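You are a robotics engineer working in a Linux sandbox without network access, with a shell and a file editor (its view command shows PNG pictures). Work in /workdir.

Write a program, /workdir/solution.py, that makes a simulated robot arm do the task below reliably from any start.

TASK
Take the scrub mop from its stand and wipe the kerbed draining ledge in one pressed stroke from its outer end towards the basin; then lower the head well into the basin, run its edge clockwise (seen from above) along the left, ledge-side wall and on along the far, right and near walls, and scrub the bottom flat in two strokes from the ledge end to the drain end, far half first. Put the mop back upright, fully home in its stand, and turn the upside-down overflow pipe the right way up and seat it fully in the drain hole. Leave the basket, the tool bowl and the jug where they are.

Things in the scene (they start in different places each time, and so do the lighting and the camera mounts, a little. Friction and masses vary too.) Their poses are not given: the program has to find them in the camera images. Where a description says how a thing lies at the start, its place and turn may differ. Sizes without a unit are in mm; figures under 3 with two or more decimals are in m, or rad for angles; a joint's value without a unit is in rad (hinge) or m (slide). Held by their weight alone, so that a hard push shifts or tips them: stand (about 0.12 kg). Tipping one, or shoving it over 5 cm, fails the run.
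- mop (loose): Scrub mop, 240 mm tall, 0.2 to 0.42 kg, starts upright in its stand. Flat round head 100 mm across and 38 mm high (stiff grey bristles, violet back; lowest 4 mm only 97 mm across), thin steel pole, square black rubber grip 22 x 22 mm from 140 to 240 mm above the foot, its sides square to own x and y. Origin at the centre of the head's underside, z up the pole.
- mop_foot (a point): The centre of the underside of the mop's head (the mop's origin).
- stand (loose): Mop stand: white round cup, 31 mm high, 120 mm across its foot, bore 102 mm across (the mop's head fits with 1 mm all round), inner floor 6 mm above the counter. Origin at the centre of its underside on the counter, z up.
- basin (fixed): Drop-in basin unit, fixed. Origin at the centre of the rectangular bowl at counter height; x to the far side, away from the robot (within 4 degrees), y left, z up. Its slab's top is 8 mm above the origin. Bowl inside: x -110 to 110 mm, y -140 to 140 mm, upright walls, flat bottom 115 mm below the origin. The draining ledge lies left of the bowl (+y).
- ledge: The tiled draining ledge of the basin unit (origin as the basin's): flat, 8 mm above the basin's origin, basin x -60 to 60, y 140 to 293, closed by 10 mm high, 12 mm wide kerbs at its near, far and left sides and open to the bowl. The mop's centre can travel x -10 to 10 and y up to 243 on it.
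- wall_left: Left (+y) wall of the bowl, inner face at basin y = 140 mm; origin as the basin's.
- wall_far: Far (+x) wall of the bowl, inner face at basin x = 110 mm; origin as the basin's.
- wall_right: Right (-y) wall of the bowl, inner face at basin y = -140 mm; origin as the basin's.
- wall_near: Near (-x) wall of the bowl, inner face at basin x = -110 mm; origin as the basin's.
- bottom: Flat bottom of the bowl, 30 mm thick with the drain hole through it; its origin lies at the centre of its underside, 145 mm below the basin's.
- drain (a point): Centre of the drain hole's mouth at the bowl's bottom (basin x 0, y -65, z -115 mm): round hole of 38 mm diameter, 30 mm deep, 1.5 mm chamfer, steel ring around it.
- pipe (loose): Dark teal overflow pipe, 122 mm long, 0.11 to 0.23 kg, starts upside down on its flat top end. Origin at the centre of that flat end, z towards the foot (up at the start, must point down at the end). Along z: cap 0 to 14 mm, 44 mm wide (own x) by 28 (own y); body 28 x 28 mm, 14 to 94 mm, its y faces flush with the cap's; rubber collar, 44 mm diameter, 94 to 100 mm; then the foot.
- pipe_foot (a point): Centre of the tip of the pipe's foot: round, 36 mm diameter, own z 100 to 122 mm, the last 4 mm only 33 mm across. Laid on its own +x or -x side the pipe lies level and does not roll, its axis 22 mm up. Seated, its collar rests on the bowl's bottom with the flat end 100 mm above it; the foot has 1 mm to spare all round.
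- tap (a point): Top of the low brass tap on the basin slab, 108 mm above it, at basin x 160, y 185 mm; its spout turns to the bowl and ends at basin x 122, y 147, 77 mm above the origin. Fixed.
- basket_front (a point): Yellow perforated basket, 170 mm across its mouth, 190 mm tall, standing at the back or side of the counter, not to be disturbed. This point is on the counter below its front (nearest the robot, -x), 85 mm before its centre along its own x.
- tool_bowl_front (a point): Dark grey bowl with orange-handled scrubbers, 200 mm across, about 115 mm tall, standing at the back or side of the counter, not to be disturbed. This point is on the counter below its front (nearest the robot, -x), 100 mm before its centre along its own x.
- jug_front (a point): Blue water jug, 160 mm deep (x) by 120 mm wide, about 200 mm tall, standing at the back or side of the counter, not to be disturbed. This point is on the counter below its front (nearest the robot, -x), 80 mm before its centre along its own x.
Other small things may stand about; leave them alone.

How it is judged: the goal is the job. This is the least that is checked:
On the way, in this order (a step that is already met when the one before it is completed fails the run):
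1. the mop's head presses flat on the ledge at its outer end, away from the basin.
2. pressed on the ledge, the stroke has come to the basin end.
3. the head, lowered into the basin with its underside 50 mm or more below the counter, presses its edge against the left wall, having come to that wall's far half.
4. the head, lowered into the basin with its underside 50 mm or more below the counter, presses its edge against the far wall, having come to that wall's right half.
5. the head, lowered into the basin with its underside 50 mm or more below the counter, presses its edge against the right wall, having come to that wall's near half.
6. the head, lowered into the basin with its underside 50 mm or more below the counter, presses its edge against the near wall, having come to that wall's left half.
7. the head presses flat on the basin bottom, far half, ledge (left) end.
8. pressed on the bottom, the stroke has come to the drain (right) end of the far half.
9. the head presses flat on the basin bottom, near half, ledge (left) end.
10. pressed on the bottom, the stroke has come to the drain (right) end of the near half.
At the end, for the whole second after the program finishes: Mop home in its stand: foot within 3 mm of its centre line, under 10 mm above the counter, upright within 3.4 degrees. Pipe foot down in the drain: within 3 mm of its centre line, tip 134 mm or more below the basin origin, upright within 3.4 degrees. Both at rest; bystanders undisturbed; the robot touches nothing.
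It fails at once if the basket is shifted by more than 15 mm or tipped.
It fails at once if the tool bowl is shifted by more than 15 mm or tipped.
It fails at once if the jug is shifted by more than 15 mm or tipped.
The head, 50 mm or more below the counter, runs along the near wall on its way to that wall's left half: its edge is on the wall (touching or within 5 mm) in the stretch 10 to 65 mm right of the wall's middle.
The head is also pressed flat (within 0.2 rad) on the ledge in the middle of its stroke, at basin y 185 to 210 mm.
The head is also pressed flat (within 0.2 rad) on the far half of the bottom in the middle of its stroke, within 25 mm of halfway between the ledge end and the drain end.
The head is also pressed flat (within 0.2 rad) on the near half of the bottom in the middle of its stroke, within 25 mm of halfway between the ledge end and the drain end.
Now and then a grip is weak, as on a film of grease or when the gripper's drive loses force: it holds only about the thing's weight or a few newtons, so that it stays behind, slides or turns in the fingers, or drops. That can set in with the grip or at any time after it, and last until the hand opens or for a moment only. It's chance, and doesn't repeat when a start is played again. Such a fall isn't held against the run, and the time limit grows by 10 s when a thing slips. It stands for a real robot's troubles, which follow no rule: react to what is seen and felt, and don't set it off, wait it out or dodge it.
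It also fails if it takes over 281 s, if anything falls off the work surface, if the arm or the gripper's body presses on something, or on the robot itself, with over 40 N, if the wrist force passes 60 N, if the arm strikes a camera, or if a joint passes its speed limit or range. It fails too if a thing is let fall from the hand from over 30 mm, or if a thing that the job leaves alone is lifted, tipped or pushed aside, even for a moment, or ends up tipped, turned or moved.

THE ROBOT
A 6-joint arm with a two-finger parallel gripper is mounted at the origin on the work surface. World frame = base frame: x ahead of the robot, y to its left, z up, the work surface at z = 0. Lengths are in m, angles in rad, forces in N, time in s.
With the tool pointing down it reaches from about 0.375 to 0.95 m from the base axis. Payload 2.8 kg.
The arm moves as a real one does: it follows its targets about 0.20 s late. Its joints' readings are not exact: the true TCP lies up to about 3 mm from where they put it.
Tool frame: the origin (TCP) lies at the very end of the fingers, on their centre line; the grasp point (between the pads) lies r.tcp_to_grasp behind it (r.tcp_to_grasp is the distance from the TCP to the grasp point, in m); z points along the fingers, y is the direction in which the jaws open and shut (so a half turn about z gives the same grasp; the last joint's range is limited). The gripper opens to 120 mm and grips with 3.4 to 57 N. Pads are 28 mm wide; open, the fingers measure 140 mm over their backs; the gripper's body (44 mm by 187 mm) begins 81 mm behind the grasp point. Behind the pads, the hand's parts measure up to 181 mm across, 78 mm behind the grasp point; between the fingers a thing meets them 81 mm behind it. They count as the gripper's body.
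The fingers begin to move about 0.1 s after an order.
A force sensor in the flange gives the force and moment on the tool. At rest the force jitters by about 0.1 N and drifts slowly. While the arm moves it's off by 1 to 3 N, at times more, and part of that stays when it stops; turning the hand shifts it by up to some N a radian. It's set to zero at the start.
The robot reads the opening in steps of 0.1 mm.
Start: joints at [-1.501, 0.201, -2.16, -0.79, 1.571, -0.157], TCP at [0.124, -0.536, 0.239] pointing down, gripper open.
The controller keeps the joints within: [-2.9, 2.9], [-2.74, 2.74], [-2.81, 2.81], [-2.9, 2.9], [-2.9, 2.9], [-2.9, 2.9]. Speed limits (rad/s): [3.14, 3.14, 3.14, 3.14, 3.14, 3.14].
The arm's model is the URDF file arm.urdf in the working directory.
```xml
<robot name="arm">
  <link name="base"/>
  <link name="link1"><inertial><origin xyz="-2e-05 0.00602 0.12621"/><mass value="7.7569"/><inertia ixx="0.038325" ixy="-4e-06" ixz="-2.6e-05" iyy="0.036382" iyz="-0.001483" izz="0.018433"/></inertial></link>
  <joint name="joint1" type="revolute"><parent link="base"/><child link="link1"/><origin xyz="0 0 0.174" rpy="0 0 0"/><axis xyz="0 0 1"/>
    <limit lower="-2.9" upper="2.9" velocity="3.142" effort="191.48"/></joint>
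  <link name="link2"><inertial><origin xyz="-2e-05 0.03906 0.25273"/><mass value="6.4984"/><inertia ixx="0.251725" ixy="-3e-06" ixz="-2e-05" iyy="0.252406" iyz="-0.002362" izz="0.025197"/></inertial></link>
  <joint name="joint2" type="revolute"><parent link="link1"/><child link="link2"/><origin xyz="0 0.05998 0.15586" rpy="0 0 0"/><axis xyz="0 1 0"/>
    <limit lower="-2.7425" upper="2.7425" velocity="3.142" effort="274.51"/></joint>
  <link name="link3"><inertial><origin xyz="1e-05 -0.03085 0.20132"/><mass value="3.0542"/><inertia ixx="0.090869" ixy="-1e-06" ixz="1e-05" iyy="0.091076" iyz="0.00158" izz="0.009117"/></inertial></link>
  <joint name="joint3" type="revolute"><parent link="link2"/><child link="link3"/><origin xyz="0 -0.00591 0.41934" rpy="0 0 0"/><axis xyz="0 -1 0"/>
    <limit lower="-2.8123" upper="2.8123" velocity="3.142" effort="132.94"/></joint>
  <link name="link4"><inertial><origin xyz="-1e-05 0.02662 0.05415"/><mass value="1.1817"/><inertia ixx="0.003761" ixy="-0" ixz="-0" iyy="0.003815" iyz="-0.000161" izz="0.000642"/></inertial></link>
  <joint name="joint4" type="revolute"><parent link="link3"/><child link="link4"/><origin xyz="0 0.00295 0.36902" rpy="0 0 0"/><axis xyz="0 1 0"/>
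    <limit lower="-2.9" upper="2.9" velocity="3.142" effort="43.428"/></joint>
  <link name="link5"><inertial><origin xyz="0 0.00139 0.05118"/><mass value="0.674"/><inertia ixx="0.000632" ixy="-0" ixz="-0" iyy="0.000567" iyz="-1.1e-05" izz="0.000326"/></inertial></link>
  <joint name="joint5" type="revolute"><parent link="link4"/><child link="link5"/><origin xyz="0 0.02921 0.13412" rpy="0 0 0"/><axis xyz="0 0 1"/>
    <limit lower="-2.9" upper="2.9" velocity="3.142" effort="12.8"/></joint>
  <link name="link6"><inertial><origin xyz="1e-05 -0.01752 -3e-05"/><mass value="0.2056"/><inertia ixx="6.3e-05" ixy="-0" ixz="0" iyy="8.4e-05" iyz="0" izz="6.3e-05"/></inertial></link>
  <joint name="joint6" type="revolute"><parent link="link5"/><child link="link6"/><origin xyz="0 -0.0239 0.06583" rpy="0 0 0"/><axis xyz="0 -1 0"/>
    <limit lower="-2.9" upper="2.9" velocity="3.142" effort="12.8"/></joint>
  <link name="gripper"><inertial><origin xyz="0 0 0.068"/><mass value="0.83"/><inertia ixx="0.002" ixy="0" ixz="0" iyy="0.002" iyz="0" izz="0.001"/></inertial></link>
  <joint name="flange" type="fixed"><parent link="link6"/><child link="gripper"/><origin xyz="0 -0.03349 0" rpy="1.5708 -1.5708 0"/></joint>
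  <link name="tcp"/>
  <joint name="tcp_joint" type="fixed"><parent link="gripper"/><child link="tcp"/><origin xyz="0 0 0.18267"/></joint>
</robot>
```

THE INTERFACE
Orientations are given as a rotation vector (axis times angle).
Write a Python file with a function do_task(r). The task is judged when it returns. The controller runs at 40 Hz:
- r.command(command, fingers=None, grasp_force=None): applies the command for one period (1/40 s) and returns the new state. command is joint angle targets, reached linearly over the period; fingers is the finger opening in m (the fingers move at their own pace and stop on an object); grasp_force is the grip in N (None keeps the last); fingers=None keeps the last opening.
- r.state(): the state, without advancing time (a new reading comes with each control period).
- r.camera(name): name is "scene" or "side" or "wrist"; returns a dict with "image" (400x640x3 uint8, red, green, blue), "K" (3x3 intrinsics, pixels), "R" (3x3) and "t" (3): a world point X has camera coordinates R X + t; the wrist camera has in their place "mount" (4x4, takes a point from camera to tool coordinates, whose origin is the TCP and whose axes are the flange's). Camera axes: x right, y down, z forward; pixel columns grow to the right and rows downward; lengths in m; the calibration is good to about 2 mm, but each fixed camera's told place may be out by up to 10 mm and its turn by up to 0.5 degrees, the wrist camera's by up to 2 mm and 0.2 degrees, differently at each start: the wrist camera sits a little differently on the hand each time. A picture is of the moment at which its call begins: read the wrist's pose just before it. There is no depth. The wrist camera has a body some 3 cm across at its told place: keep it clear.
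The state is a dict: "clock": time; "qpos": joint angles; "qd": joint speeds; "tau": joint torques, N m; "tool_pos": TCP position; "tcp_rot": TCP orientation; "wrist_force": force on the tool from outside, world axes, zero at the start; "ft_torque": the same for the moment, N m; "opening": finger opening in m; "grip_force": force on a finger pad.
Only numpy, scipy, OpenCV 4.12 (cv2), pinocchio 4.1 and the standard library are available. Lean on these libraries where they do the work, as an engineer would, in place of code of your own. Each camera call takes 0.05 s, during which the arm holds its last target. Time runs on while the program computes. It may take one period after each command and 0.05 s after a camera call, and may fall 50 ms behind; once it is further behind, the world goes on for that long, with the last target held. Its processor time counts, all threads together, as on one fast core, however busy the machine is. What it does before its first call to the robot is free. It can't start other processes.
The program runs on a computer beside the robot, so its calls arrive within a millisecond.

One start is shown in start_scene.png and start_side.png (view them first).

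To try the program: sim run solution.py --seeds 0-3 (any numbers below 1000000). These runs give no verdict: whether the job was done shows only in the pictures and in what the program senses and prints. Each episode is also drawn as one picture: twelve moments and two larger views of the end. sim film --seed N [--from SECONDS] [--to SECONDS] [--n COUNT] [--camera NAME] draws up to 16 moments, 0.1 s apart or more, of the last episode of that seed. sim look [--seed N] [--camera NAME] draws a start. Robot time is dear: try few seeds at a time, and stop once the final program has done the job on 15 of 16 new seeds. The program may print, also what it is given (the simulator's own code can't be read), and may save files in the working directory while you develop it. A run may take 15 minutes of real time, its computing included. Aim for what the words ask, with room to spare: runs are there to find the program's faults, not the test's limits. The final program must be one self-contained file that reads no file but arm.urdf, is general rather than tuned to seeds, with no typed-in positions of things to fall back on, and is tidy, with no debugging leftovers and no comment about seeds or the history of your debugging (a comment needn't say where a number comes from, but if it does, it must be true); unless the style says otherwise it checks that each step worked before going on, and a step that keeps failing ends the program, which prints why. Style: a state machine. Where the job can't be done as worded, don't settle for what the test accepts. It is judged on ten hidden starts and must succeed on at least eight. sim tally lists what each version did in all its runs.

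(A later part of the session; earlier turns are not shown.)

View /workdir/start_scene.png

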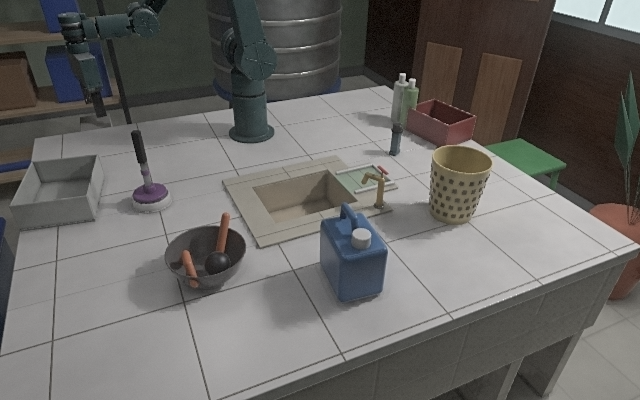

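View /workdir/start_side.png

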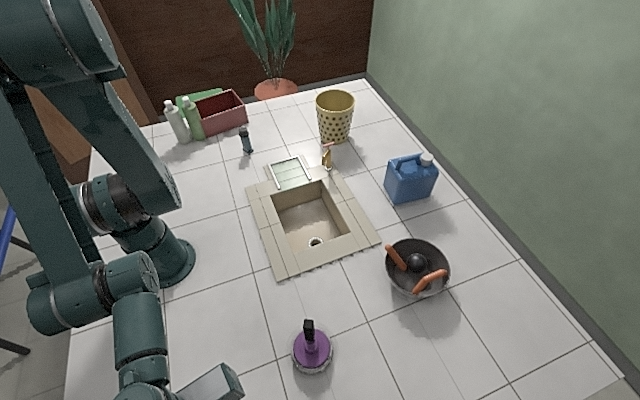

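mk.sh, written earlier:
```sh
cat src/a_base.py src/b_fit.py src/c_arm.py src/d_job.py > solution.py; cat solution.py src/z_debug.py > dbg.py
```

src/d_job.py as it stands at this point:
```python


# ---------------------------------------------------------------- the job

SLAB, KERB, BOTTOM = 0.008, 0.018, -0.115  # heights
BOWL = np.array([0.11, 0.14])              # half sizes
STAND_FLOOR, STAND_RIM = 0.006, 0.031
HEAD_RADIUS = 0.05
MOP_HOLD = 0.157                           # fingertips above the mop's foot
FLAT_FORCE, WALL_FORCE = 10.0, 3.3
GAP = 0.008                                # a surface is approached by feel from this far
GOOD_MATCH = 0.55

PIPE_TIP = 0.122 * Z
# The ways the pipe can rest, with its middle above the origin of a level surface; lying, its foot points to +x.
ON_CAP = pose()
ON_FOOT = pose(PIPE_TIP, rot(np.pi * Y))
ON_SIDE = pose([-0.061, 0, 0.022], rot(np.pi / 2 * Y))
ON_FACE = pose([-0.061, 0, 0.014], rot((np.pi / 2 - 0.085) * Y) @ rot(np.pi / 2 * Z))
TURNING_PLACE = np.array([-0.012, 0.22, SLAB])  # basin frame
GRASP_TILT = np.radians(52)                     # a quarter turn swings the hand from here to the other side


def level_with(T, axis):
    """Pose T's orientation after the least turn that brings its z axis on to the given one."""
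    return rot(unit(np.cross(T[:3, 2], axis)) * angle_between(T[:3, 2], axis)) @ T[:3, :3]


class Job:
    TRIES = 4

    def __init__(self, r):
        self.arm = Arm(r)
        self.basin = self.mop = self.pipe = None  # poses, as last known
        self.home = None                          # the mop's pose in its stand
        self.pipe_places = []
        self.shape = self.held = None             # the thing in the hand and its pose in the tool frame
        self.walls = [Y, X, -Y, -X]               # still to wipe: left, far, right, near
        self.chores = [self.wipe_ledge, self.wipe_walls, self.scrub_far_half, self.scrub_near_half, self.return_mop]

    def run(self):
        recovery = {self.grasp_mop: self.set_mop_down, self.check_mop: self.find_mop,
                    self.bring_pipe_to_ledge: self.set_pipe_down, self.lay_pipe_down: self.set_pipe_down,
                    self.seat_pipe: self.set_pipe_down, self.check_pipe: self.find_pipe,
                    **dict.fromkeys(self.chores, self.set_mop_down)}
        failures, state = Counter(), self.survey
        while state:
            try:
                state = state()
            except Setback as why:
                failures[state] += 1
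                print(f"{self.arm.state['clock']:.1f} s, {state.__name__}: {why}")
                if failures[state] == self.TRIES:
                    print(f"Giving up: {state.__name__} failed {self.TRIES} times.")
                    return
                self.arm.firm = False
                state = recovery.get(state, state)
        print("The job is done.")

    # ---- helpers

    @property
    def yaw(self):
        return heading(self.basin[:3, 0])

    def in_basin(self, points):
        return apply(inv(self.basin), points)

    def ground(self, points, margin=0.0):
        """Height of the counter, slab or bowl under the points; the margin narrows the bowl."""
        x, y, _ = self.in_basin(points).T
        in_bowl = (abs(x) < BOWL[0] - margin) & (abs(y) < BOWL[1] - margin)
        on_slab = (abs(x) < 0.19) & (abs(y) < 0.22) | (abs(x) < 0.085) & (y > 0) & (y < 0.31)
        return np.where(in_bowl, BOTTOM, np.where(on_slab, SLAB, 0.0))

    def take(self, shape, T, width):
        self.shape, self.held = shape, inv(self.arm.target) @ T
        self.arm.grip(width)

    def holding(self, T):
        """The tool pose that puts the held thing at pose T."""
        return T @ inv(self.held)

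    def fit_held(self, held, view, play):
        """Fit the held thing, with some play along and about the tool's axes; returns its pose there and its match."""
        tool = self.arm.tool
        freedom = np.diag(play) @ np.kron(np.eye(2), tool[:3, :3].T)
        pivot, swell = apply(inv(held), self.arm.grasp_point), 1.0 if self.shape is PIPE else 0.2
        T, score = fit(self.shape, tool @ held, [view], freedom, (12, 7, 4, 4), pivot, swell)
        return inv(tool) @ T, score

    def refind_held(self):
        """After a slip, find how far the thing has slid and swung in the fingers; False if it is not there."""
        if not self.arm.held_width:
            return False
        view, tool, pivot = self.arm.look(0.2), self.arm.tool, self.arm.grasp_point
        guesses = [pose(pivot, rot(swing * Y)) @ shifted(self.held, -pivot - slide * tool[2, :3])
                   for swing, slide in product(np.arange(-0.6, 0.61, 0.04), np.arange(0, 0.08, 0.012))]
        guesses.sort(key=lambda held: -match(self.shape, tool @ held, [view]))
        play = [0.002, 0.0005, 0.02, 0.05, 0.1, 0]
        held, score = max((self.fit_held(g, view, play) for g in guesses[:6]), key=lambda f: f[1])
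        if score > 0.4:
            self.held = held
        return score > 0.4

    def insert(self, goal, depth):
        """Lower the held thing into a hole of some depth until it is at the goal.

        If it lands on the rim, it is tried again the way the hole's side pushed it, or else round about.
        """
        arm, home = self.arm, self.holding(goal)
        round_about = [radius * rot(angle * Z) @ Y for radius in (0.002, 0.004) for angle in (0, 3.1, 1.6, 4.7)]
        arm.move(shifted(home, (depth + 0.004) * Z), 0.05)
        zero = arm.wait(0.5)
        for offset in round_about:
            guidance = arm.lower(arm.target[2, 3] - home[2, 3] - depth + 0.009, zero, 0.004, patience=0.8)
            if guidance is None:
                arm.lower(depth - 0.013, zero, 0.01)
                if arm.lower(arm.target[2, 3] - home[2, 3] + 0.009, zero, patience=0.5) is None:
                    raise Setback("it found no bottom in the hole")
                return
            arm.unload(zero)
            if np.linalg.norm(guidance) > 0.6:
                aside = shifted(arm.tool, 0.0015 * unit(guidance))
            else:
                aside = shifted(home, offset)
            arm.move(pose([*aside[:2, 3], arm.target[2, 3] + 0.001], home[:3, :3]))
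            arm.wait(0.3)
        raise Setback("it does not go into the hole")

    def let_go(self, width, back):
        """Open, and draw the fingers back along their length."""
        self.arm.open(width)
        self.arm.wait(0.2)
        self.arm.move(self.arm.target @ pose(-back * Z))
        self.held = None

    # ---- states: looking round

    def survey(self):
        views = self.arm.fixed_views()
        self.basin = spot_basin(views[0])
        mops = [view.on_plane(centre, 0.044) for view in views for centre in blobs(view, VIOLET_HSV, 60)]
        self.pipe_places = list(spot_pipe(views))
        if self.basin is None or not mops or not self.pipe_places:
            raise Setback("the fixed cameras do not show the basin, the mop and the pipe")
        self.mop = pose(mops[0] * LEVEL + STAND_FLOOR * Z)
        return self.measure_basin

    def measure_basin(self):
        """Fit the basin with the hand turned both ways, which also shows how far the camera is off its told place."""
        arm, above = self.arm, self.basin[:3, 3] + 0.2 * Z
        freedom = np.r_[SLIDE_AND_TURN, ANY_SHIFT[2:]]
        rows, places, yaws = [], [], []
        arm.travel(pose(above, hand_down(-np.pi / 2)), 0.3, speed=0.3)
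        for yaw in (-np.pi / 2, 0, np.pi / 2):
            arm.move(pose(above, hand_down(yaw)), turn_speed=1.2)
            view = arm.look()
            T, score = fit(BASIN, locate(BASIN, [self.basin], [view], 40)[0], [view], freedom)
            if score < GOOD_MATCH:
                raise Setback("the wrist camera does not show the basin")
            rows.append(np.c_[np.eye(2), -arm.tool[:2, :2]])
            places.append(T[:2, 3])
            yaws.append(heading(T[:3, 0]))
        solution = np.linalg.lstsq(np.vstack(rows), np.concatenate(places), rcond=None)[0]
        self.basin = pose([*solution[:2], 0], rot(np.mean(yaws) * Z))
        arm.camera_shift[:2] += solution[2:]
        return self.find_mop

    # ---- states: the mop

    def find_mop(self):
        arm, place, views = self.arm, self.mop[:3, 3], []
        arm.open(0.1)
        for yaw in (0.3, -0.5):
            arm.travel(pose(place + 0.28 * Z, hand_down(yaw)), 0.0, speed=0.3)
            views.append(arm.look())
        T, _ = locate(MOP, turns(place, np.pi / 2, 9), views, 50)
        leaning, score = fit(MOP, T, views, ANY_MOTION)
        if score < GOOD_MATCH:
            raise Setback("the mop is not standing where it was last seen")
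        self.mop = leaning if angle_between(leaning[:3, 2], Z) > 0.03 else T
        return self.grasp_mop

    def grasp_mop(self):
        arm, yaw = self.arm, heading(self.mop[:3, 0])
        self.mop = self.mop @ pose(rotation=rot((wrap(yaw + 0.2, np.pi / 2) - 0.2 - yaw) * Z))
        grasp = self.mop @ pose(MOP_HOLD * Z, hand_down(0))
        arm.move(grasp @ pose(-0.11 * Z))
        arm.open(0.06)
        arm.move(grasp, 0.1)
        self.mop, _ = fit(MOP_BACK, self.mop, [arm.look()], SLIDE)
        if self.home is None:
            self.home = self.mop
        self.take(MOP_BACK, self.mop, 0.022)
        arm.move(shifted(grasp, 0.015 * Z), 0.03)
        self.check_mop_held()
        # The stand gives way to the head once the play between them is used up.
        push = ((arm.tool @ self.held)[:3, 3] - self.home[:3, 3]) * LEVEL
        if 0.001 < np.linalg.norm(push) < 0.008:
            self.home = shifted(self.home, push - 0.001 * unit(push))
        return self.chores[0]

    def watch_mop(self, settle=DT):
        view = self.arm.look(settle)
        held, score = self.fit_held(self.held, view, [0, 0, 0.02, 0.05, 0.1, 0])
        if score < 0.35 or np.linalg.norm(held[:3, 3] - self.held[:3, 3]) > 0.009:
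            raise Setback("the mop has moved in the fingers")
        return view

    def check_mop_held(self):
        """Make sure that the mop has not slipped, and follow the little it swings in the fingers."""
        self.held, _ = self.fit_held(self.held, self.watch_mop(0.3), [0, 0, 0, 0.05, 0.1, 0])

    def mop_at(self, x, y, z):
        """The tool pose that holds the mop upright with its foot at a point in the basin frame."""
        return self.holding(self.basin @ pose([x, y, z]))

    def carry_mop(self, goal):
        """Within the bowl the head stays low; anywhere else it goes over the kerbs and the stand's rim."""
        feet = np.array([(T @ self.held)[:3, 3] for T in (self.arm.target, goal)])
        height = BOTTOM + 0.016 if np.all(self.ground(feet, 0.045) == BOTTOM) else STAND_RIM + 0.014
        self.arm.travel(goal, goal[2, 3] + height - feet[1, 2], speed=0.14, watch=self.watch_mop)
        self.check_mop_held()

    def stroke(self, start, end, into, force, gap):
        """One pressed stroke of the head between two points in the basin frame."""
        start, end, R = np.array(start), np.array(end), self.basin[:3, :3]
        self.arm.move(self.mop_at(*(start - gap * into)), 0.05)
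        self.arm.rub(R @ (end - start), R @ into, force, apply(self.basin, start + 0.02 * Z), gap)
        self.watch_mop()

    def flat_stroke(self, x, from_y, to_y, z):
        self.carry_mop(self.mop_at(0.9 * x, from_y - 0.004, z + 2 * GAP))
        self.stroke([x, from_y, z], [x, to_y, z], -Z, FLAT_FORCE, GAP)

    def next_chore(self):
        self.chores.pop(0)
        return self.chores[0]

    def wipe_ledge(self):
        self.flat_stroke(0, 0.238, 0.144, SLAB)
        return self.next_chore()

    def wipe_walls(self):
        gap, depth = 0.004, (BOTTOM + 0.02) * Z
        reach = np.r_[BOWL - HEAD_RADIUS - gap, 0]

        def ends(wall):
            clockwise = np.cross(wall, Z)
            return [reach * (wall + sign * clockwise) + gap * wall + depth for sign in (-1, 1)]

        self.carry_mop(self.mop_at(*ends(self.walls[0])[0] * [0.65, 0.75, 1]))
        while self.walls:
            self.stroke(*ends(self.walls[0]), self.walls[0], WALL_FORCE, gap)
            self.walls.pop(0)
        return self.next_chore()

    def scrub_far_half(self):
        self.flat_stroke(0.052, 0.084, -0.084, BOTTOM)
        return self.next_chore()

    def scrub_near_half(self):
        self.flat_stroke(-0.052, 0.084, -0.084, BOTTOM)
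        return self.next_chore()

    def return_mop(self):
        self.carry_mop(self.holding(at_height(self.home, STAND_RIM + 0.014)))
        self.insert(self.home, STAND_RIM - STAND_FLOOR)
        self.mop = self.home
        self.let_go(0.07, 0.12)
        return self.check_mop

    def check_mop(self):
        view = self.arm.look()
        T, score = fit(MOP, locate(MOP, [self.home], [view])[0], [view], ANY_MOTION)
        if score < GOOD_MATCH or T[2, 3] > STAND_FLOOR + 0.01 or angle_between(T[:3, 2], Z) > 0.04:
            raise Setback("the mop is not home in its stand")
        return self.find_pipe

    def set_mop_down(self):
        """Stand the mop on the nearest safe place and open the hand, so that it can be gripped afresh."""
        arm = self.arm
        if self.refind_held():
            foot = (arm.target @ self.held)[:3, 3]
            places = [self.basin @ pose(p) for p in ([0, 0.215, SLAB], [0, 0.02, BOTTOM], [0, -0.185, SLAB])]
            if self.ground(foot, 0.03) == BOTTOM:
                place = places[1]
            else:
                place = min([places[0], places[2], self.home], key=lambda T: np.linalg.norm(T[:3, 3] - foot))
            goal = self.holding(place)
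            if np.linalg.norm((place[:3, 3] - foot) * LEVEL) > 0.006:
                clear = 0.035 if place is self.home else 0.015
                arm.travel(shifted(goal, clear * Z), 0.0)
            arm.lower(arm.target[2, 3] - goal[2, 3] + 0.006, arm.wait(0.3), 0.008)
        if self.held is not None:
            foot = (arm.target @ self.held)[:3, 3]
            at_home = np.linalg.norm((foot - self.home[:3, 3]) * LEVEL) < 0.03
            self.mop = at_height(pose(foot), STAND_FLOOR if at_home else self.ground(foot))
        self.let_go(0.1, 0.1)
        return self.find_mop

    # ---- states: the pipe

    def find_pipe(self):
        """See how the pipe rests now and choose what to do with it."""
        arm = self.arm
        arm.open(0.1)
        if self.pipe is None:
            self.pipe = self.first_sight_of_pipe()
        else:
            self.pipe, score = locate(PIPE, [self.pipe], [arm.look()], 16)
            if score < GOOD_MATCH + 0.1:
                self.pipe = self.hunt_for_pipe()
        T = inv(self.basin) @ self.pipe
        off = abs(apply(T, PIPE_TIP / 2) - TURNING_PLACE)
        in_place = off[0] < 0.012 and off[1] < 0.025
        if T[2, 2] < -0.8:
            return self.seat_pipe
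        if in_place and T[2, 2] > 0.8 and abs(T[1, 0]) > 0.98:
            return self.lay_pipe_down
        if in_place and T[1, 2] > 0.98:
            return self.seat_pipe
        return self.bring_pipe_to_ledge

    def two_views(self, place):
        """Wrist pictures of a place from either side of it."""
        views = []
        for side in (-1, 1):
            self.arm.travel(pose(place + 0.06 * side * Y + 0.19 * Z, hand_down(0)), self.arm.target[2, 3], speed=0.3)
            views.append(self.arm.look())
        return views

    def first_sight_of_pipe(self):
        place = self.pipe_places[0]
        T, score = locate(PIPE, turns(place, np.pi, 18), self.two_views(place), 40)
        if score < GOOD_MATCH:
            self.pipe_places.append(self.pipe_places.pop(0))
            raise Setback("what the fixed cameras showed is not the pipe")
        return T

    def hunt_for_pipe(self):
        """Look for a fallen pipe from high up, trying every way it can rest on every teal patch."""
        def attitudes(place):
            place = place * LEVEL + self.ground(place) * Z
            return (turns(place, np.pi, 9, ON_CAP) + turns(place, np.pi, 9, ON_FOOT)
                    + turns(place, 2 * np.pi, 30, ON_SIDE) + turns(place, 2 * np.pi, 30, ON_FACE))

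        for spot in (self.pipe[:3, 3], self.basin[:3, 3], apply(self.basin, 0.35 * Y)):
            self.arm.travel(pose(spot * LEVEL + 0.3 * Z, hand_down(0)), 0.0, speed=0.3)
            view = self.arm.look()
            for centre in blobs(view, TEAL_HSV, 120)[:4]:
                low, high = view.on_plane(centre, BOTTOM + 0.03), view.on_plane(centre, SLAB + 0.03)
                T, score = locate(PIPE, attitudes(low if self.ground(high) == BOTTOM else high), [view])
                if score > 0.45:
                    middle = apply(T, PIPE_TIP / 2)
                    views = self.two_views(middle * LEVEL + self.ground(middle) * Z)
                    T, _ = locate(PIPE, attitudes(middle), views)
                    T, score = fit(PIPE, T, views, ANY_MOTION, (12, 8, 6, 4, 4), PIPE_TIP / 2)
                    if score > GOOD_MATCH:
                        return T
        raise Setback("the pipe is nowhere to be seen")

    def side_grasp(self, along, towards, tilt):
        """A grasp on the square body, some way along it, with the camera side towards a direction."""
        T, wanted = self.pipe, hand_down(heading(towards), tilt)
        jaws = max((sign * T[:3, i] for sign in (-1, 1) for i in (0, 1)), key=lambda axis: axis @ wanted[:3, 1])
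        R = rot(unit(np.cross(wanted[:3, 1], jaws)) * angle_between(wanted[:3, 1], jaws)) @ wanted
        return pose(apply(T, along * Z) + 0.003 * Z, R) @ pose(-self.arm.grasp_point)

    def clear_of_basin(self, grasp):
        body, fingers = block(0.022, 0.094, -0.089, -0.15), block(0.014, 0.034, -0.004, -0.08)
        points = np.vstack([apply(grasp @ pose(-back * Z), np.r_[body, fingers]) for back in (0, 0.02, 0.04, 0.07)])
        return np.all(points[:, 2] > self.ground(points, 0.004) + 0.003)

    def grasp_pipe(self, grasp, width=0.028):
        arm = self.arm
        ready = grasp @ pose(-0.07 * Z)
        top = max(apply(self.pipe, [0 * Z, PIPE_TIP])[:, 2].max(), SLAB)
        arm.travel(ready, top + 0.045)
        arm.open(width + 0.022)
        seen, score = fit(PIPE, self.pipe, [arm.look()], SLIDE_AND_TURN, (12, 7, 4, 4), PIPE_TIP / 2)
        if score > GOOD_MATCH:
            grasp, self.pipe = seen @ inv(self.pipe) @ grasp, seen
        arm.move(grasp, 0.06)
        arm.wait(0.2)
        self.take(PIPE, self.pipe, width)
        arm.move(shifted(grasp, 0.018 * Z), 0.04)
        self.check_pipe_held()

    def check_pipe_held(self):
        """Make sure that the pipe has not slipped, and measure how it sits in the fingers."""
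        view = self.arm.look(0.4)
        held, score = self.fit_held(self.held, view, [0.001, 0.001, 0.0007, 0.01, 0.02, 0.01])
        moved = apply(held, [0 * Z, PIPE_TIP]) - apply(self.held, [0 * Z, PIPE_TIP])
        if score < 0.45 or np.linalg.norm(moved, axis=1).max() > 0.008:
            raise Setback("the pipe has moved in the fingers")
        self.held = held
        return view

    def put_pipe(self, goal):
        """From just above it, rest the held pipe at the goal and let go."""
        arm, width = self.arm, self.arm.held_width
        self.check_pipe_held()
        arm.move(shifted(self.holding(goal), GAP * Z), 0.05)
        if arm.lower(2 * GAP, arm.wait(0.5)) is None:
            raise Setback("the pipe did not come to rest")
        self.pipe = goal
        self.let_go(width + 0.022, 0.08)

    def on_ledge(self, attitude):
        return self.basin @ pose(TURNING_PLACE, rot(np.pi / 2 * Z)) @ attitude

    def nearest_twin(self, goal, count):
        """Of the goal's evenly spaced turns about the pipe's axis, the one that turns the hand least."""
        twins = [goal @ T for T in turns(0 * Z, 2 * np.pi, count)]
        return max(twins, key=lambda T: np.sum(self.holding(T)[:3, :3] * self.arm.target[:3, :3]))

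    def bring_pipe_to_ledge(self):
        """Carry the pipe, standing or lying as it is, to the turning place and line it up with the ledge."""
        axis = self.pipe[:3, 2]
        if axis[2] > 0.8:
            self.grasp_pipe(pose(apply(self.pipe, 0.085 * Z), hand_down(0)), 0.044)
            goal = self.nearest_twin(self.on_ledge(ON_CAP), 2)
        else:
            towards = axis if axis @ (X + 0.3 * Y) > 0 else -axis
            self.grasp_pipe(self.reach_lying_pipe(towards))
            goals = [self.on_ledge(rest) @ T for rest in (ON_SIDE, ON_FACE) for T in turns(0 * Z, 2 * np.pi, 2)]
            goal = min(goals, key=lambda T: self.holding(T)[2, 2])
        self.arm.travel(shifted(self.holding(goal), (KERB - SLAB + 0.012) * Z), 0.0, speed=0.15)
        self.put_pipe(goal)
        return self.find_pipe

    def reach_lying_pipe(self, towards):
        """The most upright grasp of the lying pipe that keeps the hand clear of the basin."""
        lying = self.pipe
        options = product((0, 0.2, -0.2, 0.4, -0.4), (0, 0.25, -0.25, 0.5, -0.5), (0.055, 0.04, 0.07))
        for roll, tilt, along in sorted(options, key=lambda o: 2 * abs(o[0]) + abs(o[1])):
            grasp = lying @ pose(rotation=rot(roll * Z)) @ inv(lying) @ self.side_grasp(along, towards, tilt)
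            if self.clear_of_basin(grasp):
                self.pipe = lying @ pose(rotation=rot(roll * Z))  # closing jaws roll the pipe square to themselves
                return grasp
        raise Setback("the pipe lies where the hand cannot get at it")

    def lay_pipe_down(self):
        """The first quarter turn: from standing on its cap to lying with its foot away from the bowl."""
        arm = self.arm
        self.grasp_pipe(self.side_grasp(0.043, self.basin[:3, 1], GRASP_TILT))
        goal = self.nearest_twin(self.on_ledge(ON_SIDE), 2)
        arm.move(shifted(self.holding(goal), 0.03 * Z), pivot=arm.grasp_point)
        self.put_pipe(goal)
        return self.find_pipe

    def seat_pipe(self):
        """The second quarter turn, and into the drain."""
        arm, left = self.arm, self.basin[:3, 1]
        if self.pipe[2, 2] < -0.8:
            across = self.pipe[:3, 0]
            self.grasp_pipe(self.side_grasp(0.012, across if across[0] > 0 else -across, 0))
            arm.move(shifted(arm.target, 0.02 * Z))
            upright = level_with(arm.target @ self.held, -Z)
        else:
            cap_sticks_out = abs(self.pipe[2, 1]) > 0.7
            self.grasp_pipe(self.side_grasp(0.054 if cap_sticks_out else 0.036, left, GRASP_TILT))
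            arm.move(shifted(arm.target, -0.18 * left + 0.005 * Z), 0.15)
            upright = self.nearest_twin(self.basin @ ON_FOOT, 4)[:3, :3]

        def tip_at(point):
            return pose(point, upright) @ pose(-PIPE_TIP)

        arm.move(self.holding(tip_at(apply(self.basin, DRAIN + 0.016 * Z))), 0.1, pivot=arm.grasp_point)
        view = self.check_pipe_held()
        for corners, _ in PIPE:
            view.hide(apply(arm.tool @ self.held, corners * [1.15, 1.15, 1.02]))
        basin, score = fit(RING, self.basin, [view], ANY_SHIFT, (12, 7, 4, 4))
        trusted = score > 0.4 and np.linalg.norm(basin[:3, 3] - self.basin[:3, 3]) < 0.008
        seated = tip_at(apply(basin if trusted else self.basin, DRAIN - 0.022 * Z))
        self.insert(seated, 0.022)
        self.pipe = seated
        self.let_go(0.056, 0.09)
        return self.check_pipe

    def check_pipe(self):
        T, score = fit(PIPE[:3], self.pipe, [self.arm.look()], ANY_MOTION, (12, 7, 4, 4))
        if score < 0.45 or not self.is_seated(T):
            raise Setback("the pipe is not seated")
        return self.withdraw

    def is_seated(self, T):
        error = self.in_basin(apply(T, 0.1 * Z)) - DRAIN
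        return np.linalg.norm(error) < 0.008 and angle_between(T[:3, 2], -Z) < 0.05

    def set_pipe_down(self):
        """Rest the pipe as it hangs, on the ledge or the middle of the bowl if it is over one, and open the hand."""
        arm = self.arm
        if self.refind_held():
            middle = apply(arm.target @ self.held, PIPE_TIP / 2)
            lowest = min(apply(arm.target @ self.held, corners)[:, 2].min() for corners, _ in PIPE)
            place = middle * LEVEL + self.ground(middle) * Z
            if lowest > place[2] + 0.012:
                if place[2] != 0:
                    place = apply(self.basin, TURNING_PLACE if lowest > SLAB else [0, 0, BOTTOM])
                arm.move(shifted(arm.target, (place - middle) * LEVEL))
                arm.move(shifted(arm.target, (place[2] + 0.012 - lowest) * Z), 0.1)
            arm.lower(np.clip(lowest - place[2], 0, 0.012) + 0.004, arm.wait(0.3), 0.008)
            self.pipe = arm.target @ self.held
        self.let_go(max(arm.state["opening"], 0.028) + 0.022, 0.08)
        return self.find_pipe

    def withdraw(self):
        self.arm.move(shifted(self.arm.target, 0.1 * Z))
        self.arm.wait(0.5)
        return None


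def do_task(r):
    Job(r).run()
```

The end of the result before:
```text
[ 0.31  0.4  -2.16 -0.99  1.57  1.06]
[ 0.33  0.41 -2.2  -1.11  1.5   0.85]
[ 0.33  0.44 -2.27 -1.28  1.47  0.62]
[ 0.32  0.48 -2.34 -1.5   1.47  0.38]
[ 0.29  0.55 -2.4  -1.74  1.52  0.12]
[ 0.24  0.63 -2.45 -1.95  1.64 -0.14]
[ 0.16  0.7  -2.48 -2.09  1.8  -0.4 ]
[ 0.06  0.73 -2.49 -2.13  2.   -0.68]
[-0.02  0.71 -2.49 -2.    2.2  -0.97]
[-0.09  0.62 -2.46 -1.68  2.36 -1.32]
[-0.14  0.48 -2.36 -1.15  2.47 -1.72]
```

```bash
cd /workdir; python3 - <<'E'
s=open('src/d_job.py').read()
def rep(a,b,new):
    global s
    i=s.index(a);j=s.index(b,i); s=s[:i]+new+s[j:]
rep("    def set_mop_down","    # ---- states: the pipe",'''    def set_mop_down(self):
        """Stand the mop on the nearest safe place and open the hand, so that it can be gripped afresh."""
        arm = self.arm
        if self.refind_held():
            foot = (arm.tool @ self.held)[:3, 3]
            x, y, _ = self.in_basin(foot)
            if self.ground(foot, 0.03) == BOTTOM:
                place = self.basin @ pose([np.clip(x, -0.045, 0.045), np.clip(y, -0.07, 0.07), BOTTOM])
            else:
                places = [self.basin @ pose([0, np.clip(y, 0.2, 0.23), SLAB]),
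                          self.basin @ pose([-0.02, -0.182, SLAB]), self.home]
                place = min(places, key=lambda T: np.linalg.norm(T[:3, 3] - foot))
            goal, way = self.holding(place), place[:3, 3] - foot
            if np.linalg.norm(way * LEVEL) > 0.006:
                arm.travel(shifted(goal, (0.035 if place is self.home else 0.015) * Z), arm.target[2, 3])
            if np.linalg.norm(way) > 0.005:
                arm.lower(arm.target[2, 3] - goal[2, 3] + 0.006, arm.wait(0.4), 0.008)
        if self.held is not None:
            self.mop = self.standing_at((arm.tool @ self.held)[:3, 3])
        self.let_go(0.1, 0.1)
        return self.find_mop

    def standing_at(self, foot):
        at_home = self.home is None or np.linalg.norm((foot - self.home[:3, 3]) * LEVEL) < 0.03
        return pose(foot * LEVEL + (STAND_FLOOR if at_home else self.ground(foot)) * Z)

''')
rep("        else:\n            self.pipe, score = locate(PIPE, [self.pipe]","        T = inv(self.basin) @ self.pipe",'''        else:
            view = arm.look(0.4)
            if self.shows_pipe_seated(view):
                return self.withdraw
            T, score = locate(PIPE, [self.at_rest(self.pipe)], [view], 24)
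            self.pipe = T if score > GOOD_MATCH + 0.15 else self.hunt_for_pipe()
            if self.pipe is None:
                return self.withdraw
''')
rep("    def two_views","    def two_views",'''    def at_rest(self, T):
        """The way of resting that is nearest to pipe pose T."""
        middle, axis = apply(T, PIPE_TIP / 2), T[:3, 2]
        if abs(axis[2]) > 0.9:
            attitude, yaw = ON_CAP if axis[2] > 0 else ON_FOOT, heading(T[:3, 0])
        else:
            attitude, yaw = ON_SIDE if abs(T[2, 0]) > abs(T[2, 1]) else ON_FACE, heading(axis)
        return pose(middle * LEVEL + self.ground(middle) * Z, rot(yaw * Z)) @ attitude

''')
s=s.replace('''every teal patch."""''','''every teal patch.

        Returns its pose, or None if it has dropped into its seat.
        """''').replace('''            for centre in blobs(view, TEAL''','''            if self.shows_pipe_seated(view):
                return None
            for centre in blobs(view, TEAL''')
s=s.replace("apply(self.basin, 0.35 * Y)):","apply(self.basin, 0.35 * Y)):").replace("pose(spot * LEVEL + 0.3 * Z, hand_down(0))","pose(spot * LEVEL + [0, 0.06, 0.25], hand_down(0))")
rep("    def check_pipe(self)","    def set_pipe_down",'''    def check_pipe(self):
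        if not self.shows_pipe_seated(self.arm.look()):
            raise Setback("the pipe is not seated")
        return self.withdraw

    def shows_pipe_seated(self, view):
        above_bottom = PIPE[:3]
        guesses = turns(apply(self.basin, DRAIN - FOOT_LENGTH * Z), np.pi, 12, ON_FOOT)
        T, score = locate(above_bottom, guesses, [view], 10)
        return score > GOOD_MATCH + 0.15 and np.linalg.norm(T[:3, 3] - guesses[0][:3, 3]) < 0.006

''')
s=s.replace("DRAIN - 0.022 * Z","DRAIN - FOOT_LENGTH * Z").replace("insert(seated, 0.022)","insert(seated, FOOT_LENGTH)").replace("PIPE_TIP = 0.122 * Z\n","PIPE_TIP, FOOT_LENGTH = 0.122 * Z, 0.022\n")
s=s.replace('''        arm.travel(ready, top + 0.045)
''','''        if angle_between(arm.target[:3, 1], ready[:3, 1]) > 0.7:  # turn before tilting, to keep the wrist high
            arm.travel(pose([*ready[:2, 3], top + 0.045], level_with(ready, -Z)), 0.0, turn_speed=1.2)
        arm.travel(ready, top + 0.045)
''')
open('src/d_job.py','w').write(s)
E
sh mk.sh; sim run dbg.py --seeds 2-4; grep -v watch_mop d/r_55619.txt | tail -n +22
```

```text
seed 2: ran (207.58 s, 0.18 s of it while the program computed)
  peaks (forces smoothed over 0.04 s; joint_speed as a share of its limit): {'wrist_N': 18.37, 'joint_speed': 0.62}
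  printed:
    tag 55619
    128.8 s, return_mop: it does not go into the hole
    The job is done.
seed 3: ran (222.65 s, 0.35 s of it while the program computed)
  peaks (forces smoothed over 0.04 s; joint_speed as a share of its limit): {'wrist_N': 18.02, 'joint_speed': 0.62}
  printed:
    tag 53405
    132.1 s, return_mop: it does not go into the hole
    196.3 s, seat_pipe: the grip went weak
    The job is done.
seed 4: ran (162.46 s, 0.13 s of it while the program computed)
  peaks (forces smoothed over 0.04 s; joint_speed as a share of its limit): {'wrist_N': 18.43, 'joint_speed': 0.62}
  printed:
    tag 53098
    The job is done.
seed 2 drawn, picture: /workdir/pics/film_25_2.png
seed 3 drawn, picture: /workdir/pics/film_25_3.png
seed 4 drawn, picture: /workdir/pics/film_25_4.png
3 run
  61.3 rub [-0. -1.  0.] min/mean/max [2.5 3.6 4.8] depth [2.3 0.8] open 0.02162
  71.4 rub [-1.  0.  0.] min/mean/max [2.6 3.3 4.4] depth [1.4 1.1] open 0.02162
  71.4 == done wipe_walls peakF 8.0 
  72.8    check_mop_held s=0.87 [565.6 111.1 -99.3] d [-0.5 -0.1  0. ] rot [-0.   0.2 -0. ]
  81.7 rub [ 0.  0. -1.] min/mean/max [ 2.2 13.  19.3] depth [ 1.1 -1.6] open 0.02162
  81.7 == done scrub_far_half peakF 18.6 
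  84.1    check_mop_held s=0.87 [474.2 114.3 -98.9] d [0.2 0.1 0. ] rot [ 0.  -0.1  0. ]
  92.9 rub [ 0.  0. -1.] min/mean/max [ 4.3  9.2 11. ] depth [1.  1.6] open 0.02162
  93.0 == done scrub_near_half peakF 9.6 
  97.2    check_mop_held s=0.88 [ 414.8 -306.2   45. ] d [-0.1 -0.1  0. ] rot [-0.  0.  0.]
 101.2 lower [-0.3  0.3  0. ] [ 414.9 -306.2  183.4]
 104.1 lower [-0.2  0.   0. ] [ 416.2 -305.6  187.8]
 107.7 lower [-0.1  0.5  0. ] [ 415.3 -308.8  187.8]
 111.7 lower [-0.1  0.3  0. ] [ 413.2 -306.4  187.5]
 115.4 lower [0.  0.6 0. ] [ 417.4 -306.9  188. ]
 119.4 lower [-0.1  0.4  0. ] [ 415.6 -303.5  188. ]
 123.3 lower [0.4 0.6 0. ] [ 415.1 -310.5  187.8]
 127.4 lower [0.2 0.2 0. ] [ 414.1 -307.3  187.7]
 130.7 lower [0.2 0.5 0. ] [ 420.  -307.4  188. ]
 132.1 == done set_mop_down peakF 7.0 
 135.5    loc:find_mop s=0.94 [ 412.9 -303.7    6. ] d [-7.6  4.9 -0. ] rot [ 0.   0.  37.8]
 135.5    find_mop s=0.94 [ 412.4 -303.7    4.9] d [-0.5 -0.  -1.1] rot [ 0.   0.1 -1.3]
 135.5 == done find_mop peakF 4.1 
 138.3    grasp_mop s=0.85 [ 412.8 -304.3    6. ] d [-0.1 -0.6  0. ] rot [ 0. -0.  0.]
 139.3 grip 0.02162 56.99647307395935 [-0.7 -0.5 -0.2 -0.  -0.1  0. ]
 140.1    check_mop_held s=0.88 [ 412.2 -302.9   19.9] d [ 0.2  0.4 -0. ] rot [ 0.1 -0.1 -0. ]
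 140.1 == done grasp_mop peakF 3.9 
 141.2    check_mop_held s=0.88 [ 412.5 -304.5   44.9] d [ 0.2 -0.1  0. ] rot [-0.  -0.1  0. ]
 145.3 lower [-0.5  0.8  0. ] [ 413.  -303.5  183.5]
 148.9 lower None [ 410.8 -300.4  179.7]
 150.1 lower None [ 410.8 -300.4  168.8]
 151.7 lower [-0.3  0.4  0. ] [ 411.4 -301.2  163. ]
 151.7 inserted [-1.   1.6  0. ]
 153.1 == done return_mop peakF 8.3 
 153.6    loc:check_mop s=0.95 [ 411.4 -301.1    6. ] d [-1.4  2.7  0. ] rot [0.  0.  3.5]
 153.6    check_mop s=0.95 [ 411.  -301.3    7.5] d [-0.4 -0.2  1.5] rot [0.1 0.4 1.5]
 153.6 == done check_mop peakF 2.0 
 158.8    loc:first_sight_of_pipe s=0.92 [566.5 426.8   0. ] d [-9.5  0.8  0. ] rot [  0.    0.  131.9]
 158.8 == done find_pipe peakF 4.6 
 160.6    grasp_pipe s=0.95 [566.6 427.2   0. ] d [0.  0.3 0. ] rot [ 0.  -0.  -0.9]
 163.0 grip 0.042550000000000004 57.00009673833847 [-1.  -1.2  2.7 -0.3  0.1 -0. ]
 163.9    check_pipe_held s=0.89 [564.3 427.   16.2] d [-0.8  0.5 -0.2] rot [-0.1  0.5  0. ]
 165.9    check_pipe_held s=0.88 [514.6 253.2  30.1] d [-0.  -0.  -0.1] rot [-0.  -0.   0.1]
 169.0 lower [-0.2 -0.4  0. ] [515.2 252.2  93.1]
 170.1 == done bring_pipe_to_ledge peakF 7.6 
 170.9    loc:shows_pipe_seated s=0.00 [514.3 -32.6 -15. ] d [0. 0. 0.] rot [0. 0. 0.]
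 170.9    loc:find_pipe s=0.94 [515.2 252.7   8. ] d [ 0.7  0.1 -0. ] rot [0.  0.  0.7]
 170.9 == done find_pipe peakF 2.1 
 176.1    grasp_pipe s=0.89 [515.5 253.    8. ] d [0.3 0.3 0. ] rot [ 0.  -0.  -1.3]
 178.5 grip 0.02783 56.97049140930176 [-0.1 -1.   1.   0.  -0.1 -0.1]
 179.4    check_pipe_held s=0.87 [515.1 255.2  25.9] d [-0.5  2.2  0.2] rot [ 1.7 -0.1  0. ]
 181.6    check_pipe_held s=0.91 [510.1 190.9  61.5] d [-0.6 -0.6  1.6] rot [-1.2 -0.  -0.4]
 184.8 lower [-0.6  0.2  0. ] [514.7 230.5  20.7]
 185.9 == done lay_pipe_down peakF 7.9 
 186.7    loc:shows_pipe_seated s=0.27 [510.6 -12.  -15. ] d [-3.6 20.7  0. ] rot [ 0.   0.  89.5]
 186.7    loc:find_pipe s=0.92 [512.1 191.8  30. ] d [ 0.2  0.1 -0. ] rot [0.  0.  0.2]
 186.7 == done find_pipe peakF 5.3 
 189.9    grasp_pipe s=0.81 [513.2 192.2  30. ] d [1.1 0.4 0. ] rot [ 0.   0.  -0.2]
 192.3 grip 0.02783 56.99699521064758 [-0.  -1.3  1.   0.1  0.   0. ]
 193.2    check_pipe_held s=0.93 [512.8 192.3  47.6] d [-0.5  0.1 -0.2] rot [-0.  -0.2  0. ]
 196.7    check_pipe_held s=0.84 [514.2 -33.   23.3] d [-0.4 -0.1 -0.2] rot [ 0.1 -0.2  0.2]
 196.7    seat_pipe s=0.69 [516.9  31.5  -1. ] d [-0.2 -0.8 -1. ] rot [ 0. -0.  0.]
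 200.8 lower None [514.7 -37.4 -47.1]
 201.7 lower None [514.7 -37.4 -55. ]
 203.3 lower [ 0.1 -0.2  0. ] [515.4 -37.9 -61. ]
 203.3 inserted [ 0.6 -0.5 -0.1]
 204.5 == done seat_pipe peakF 9.5 
 205.0    loc:shows_pipe_seated s=0.93 [514.9 -33.1 -15. ] d [ 0.6 -0.4  0. ] rot [ 0.   0.  88.8]
 205.0 == done check_pipe peakF 5.0
```

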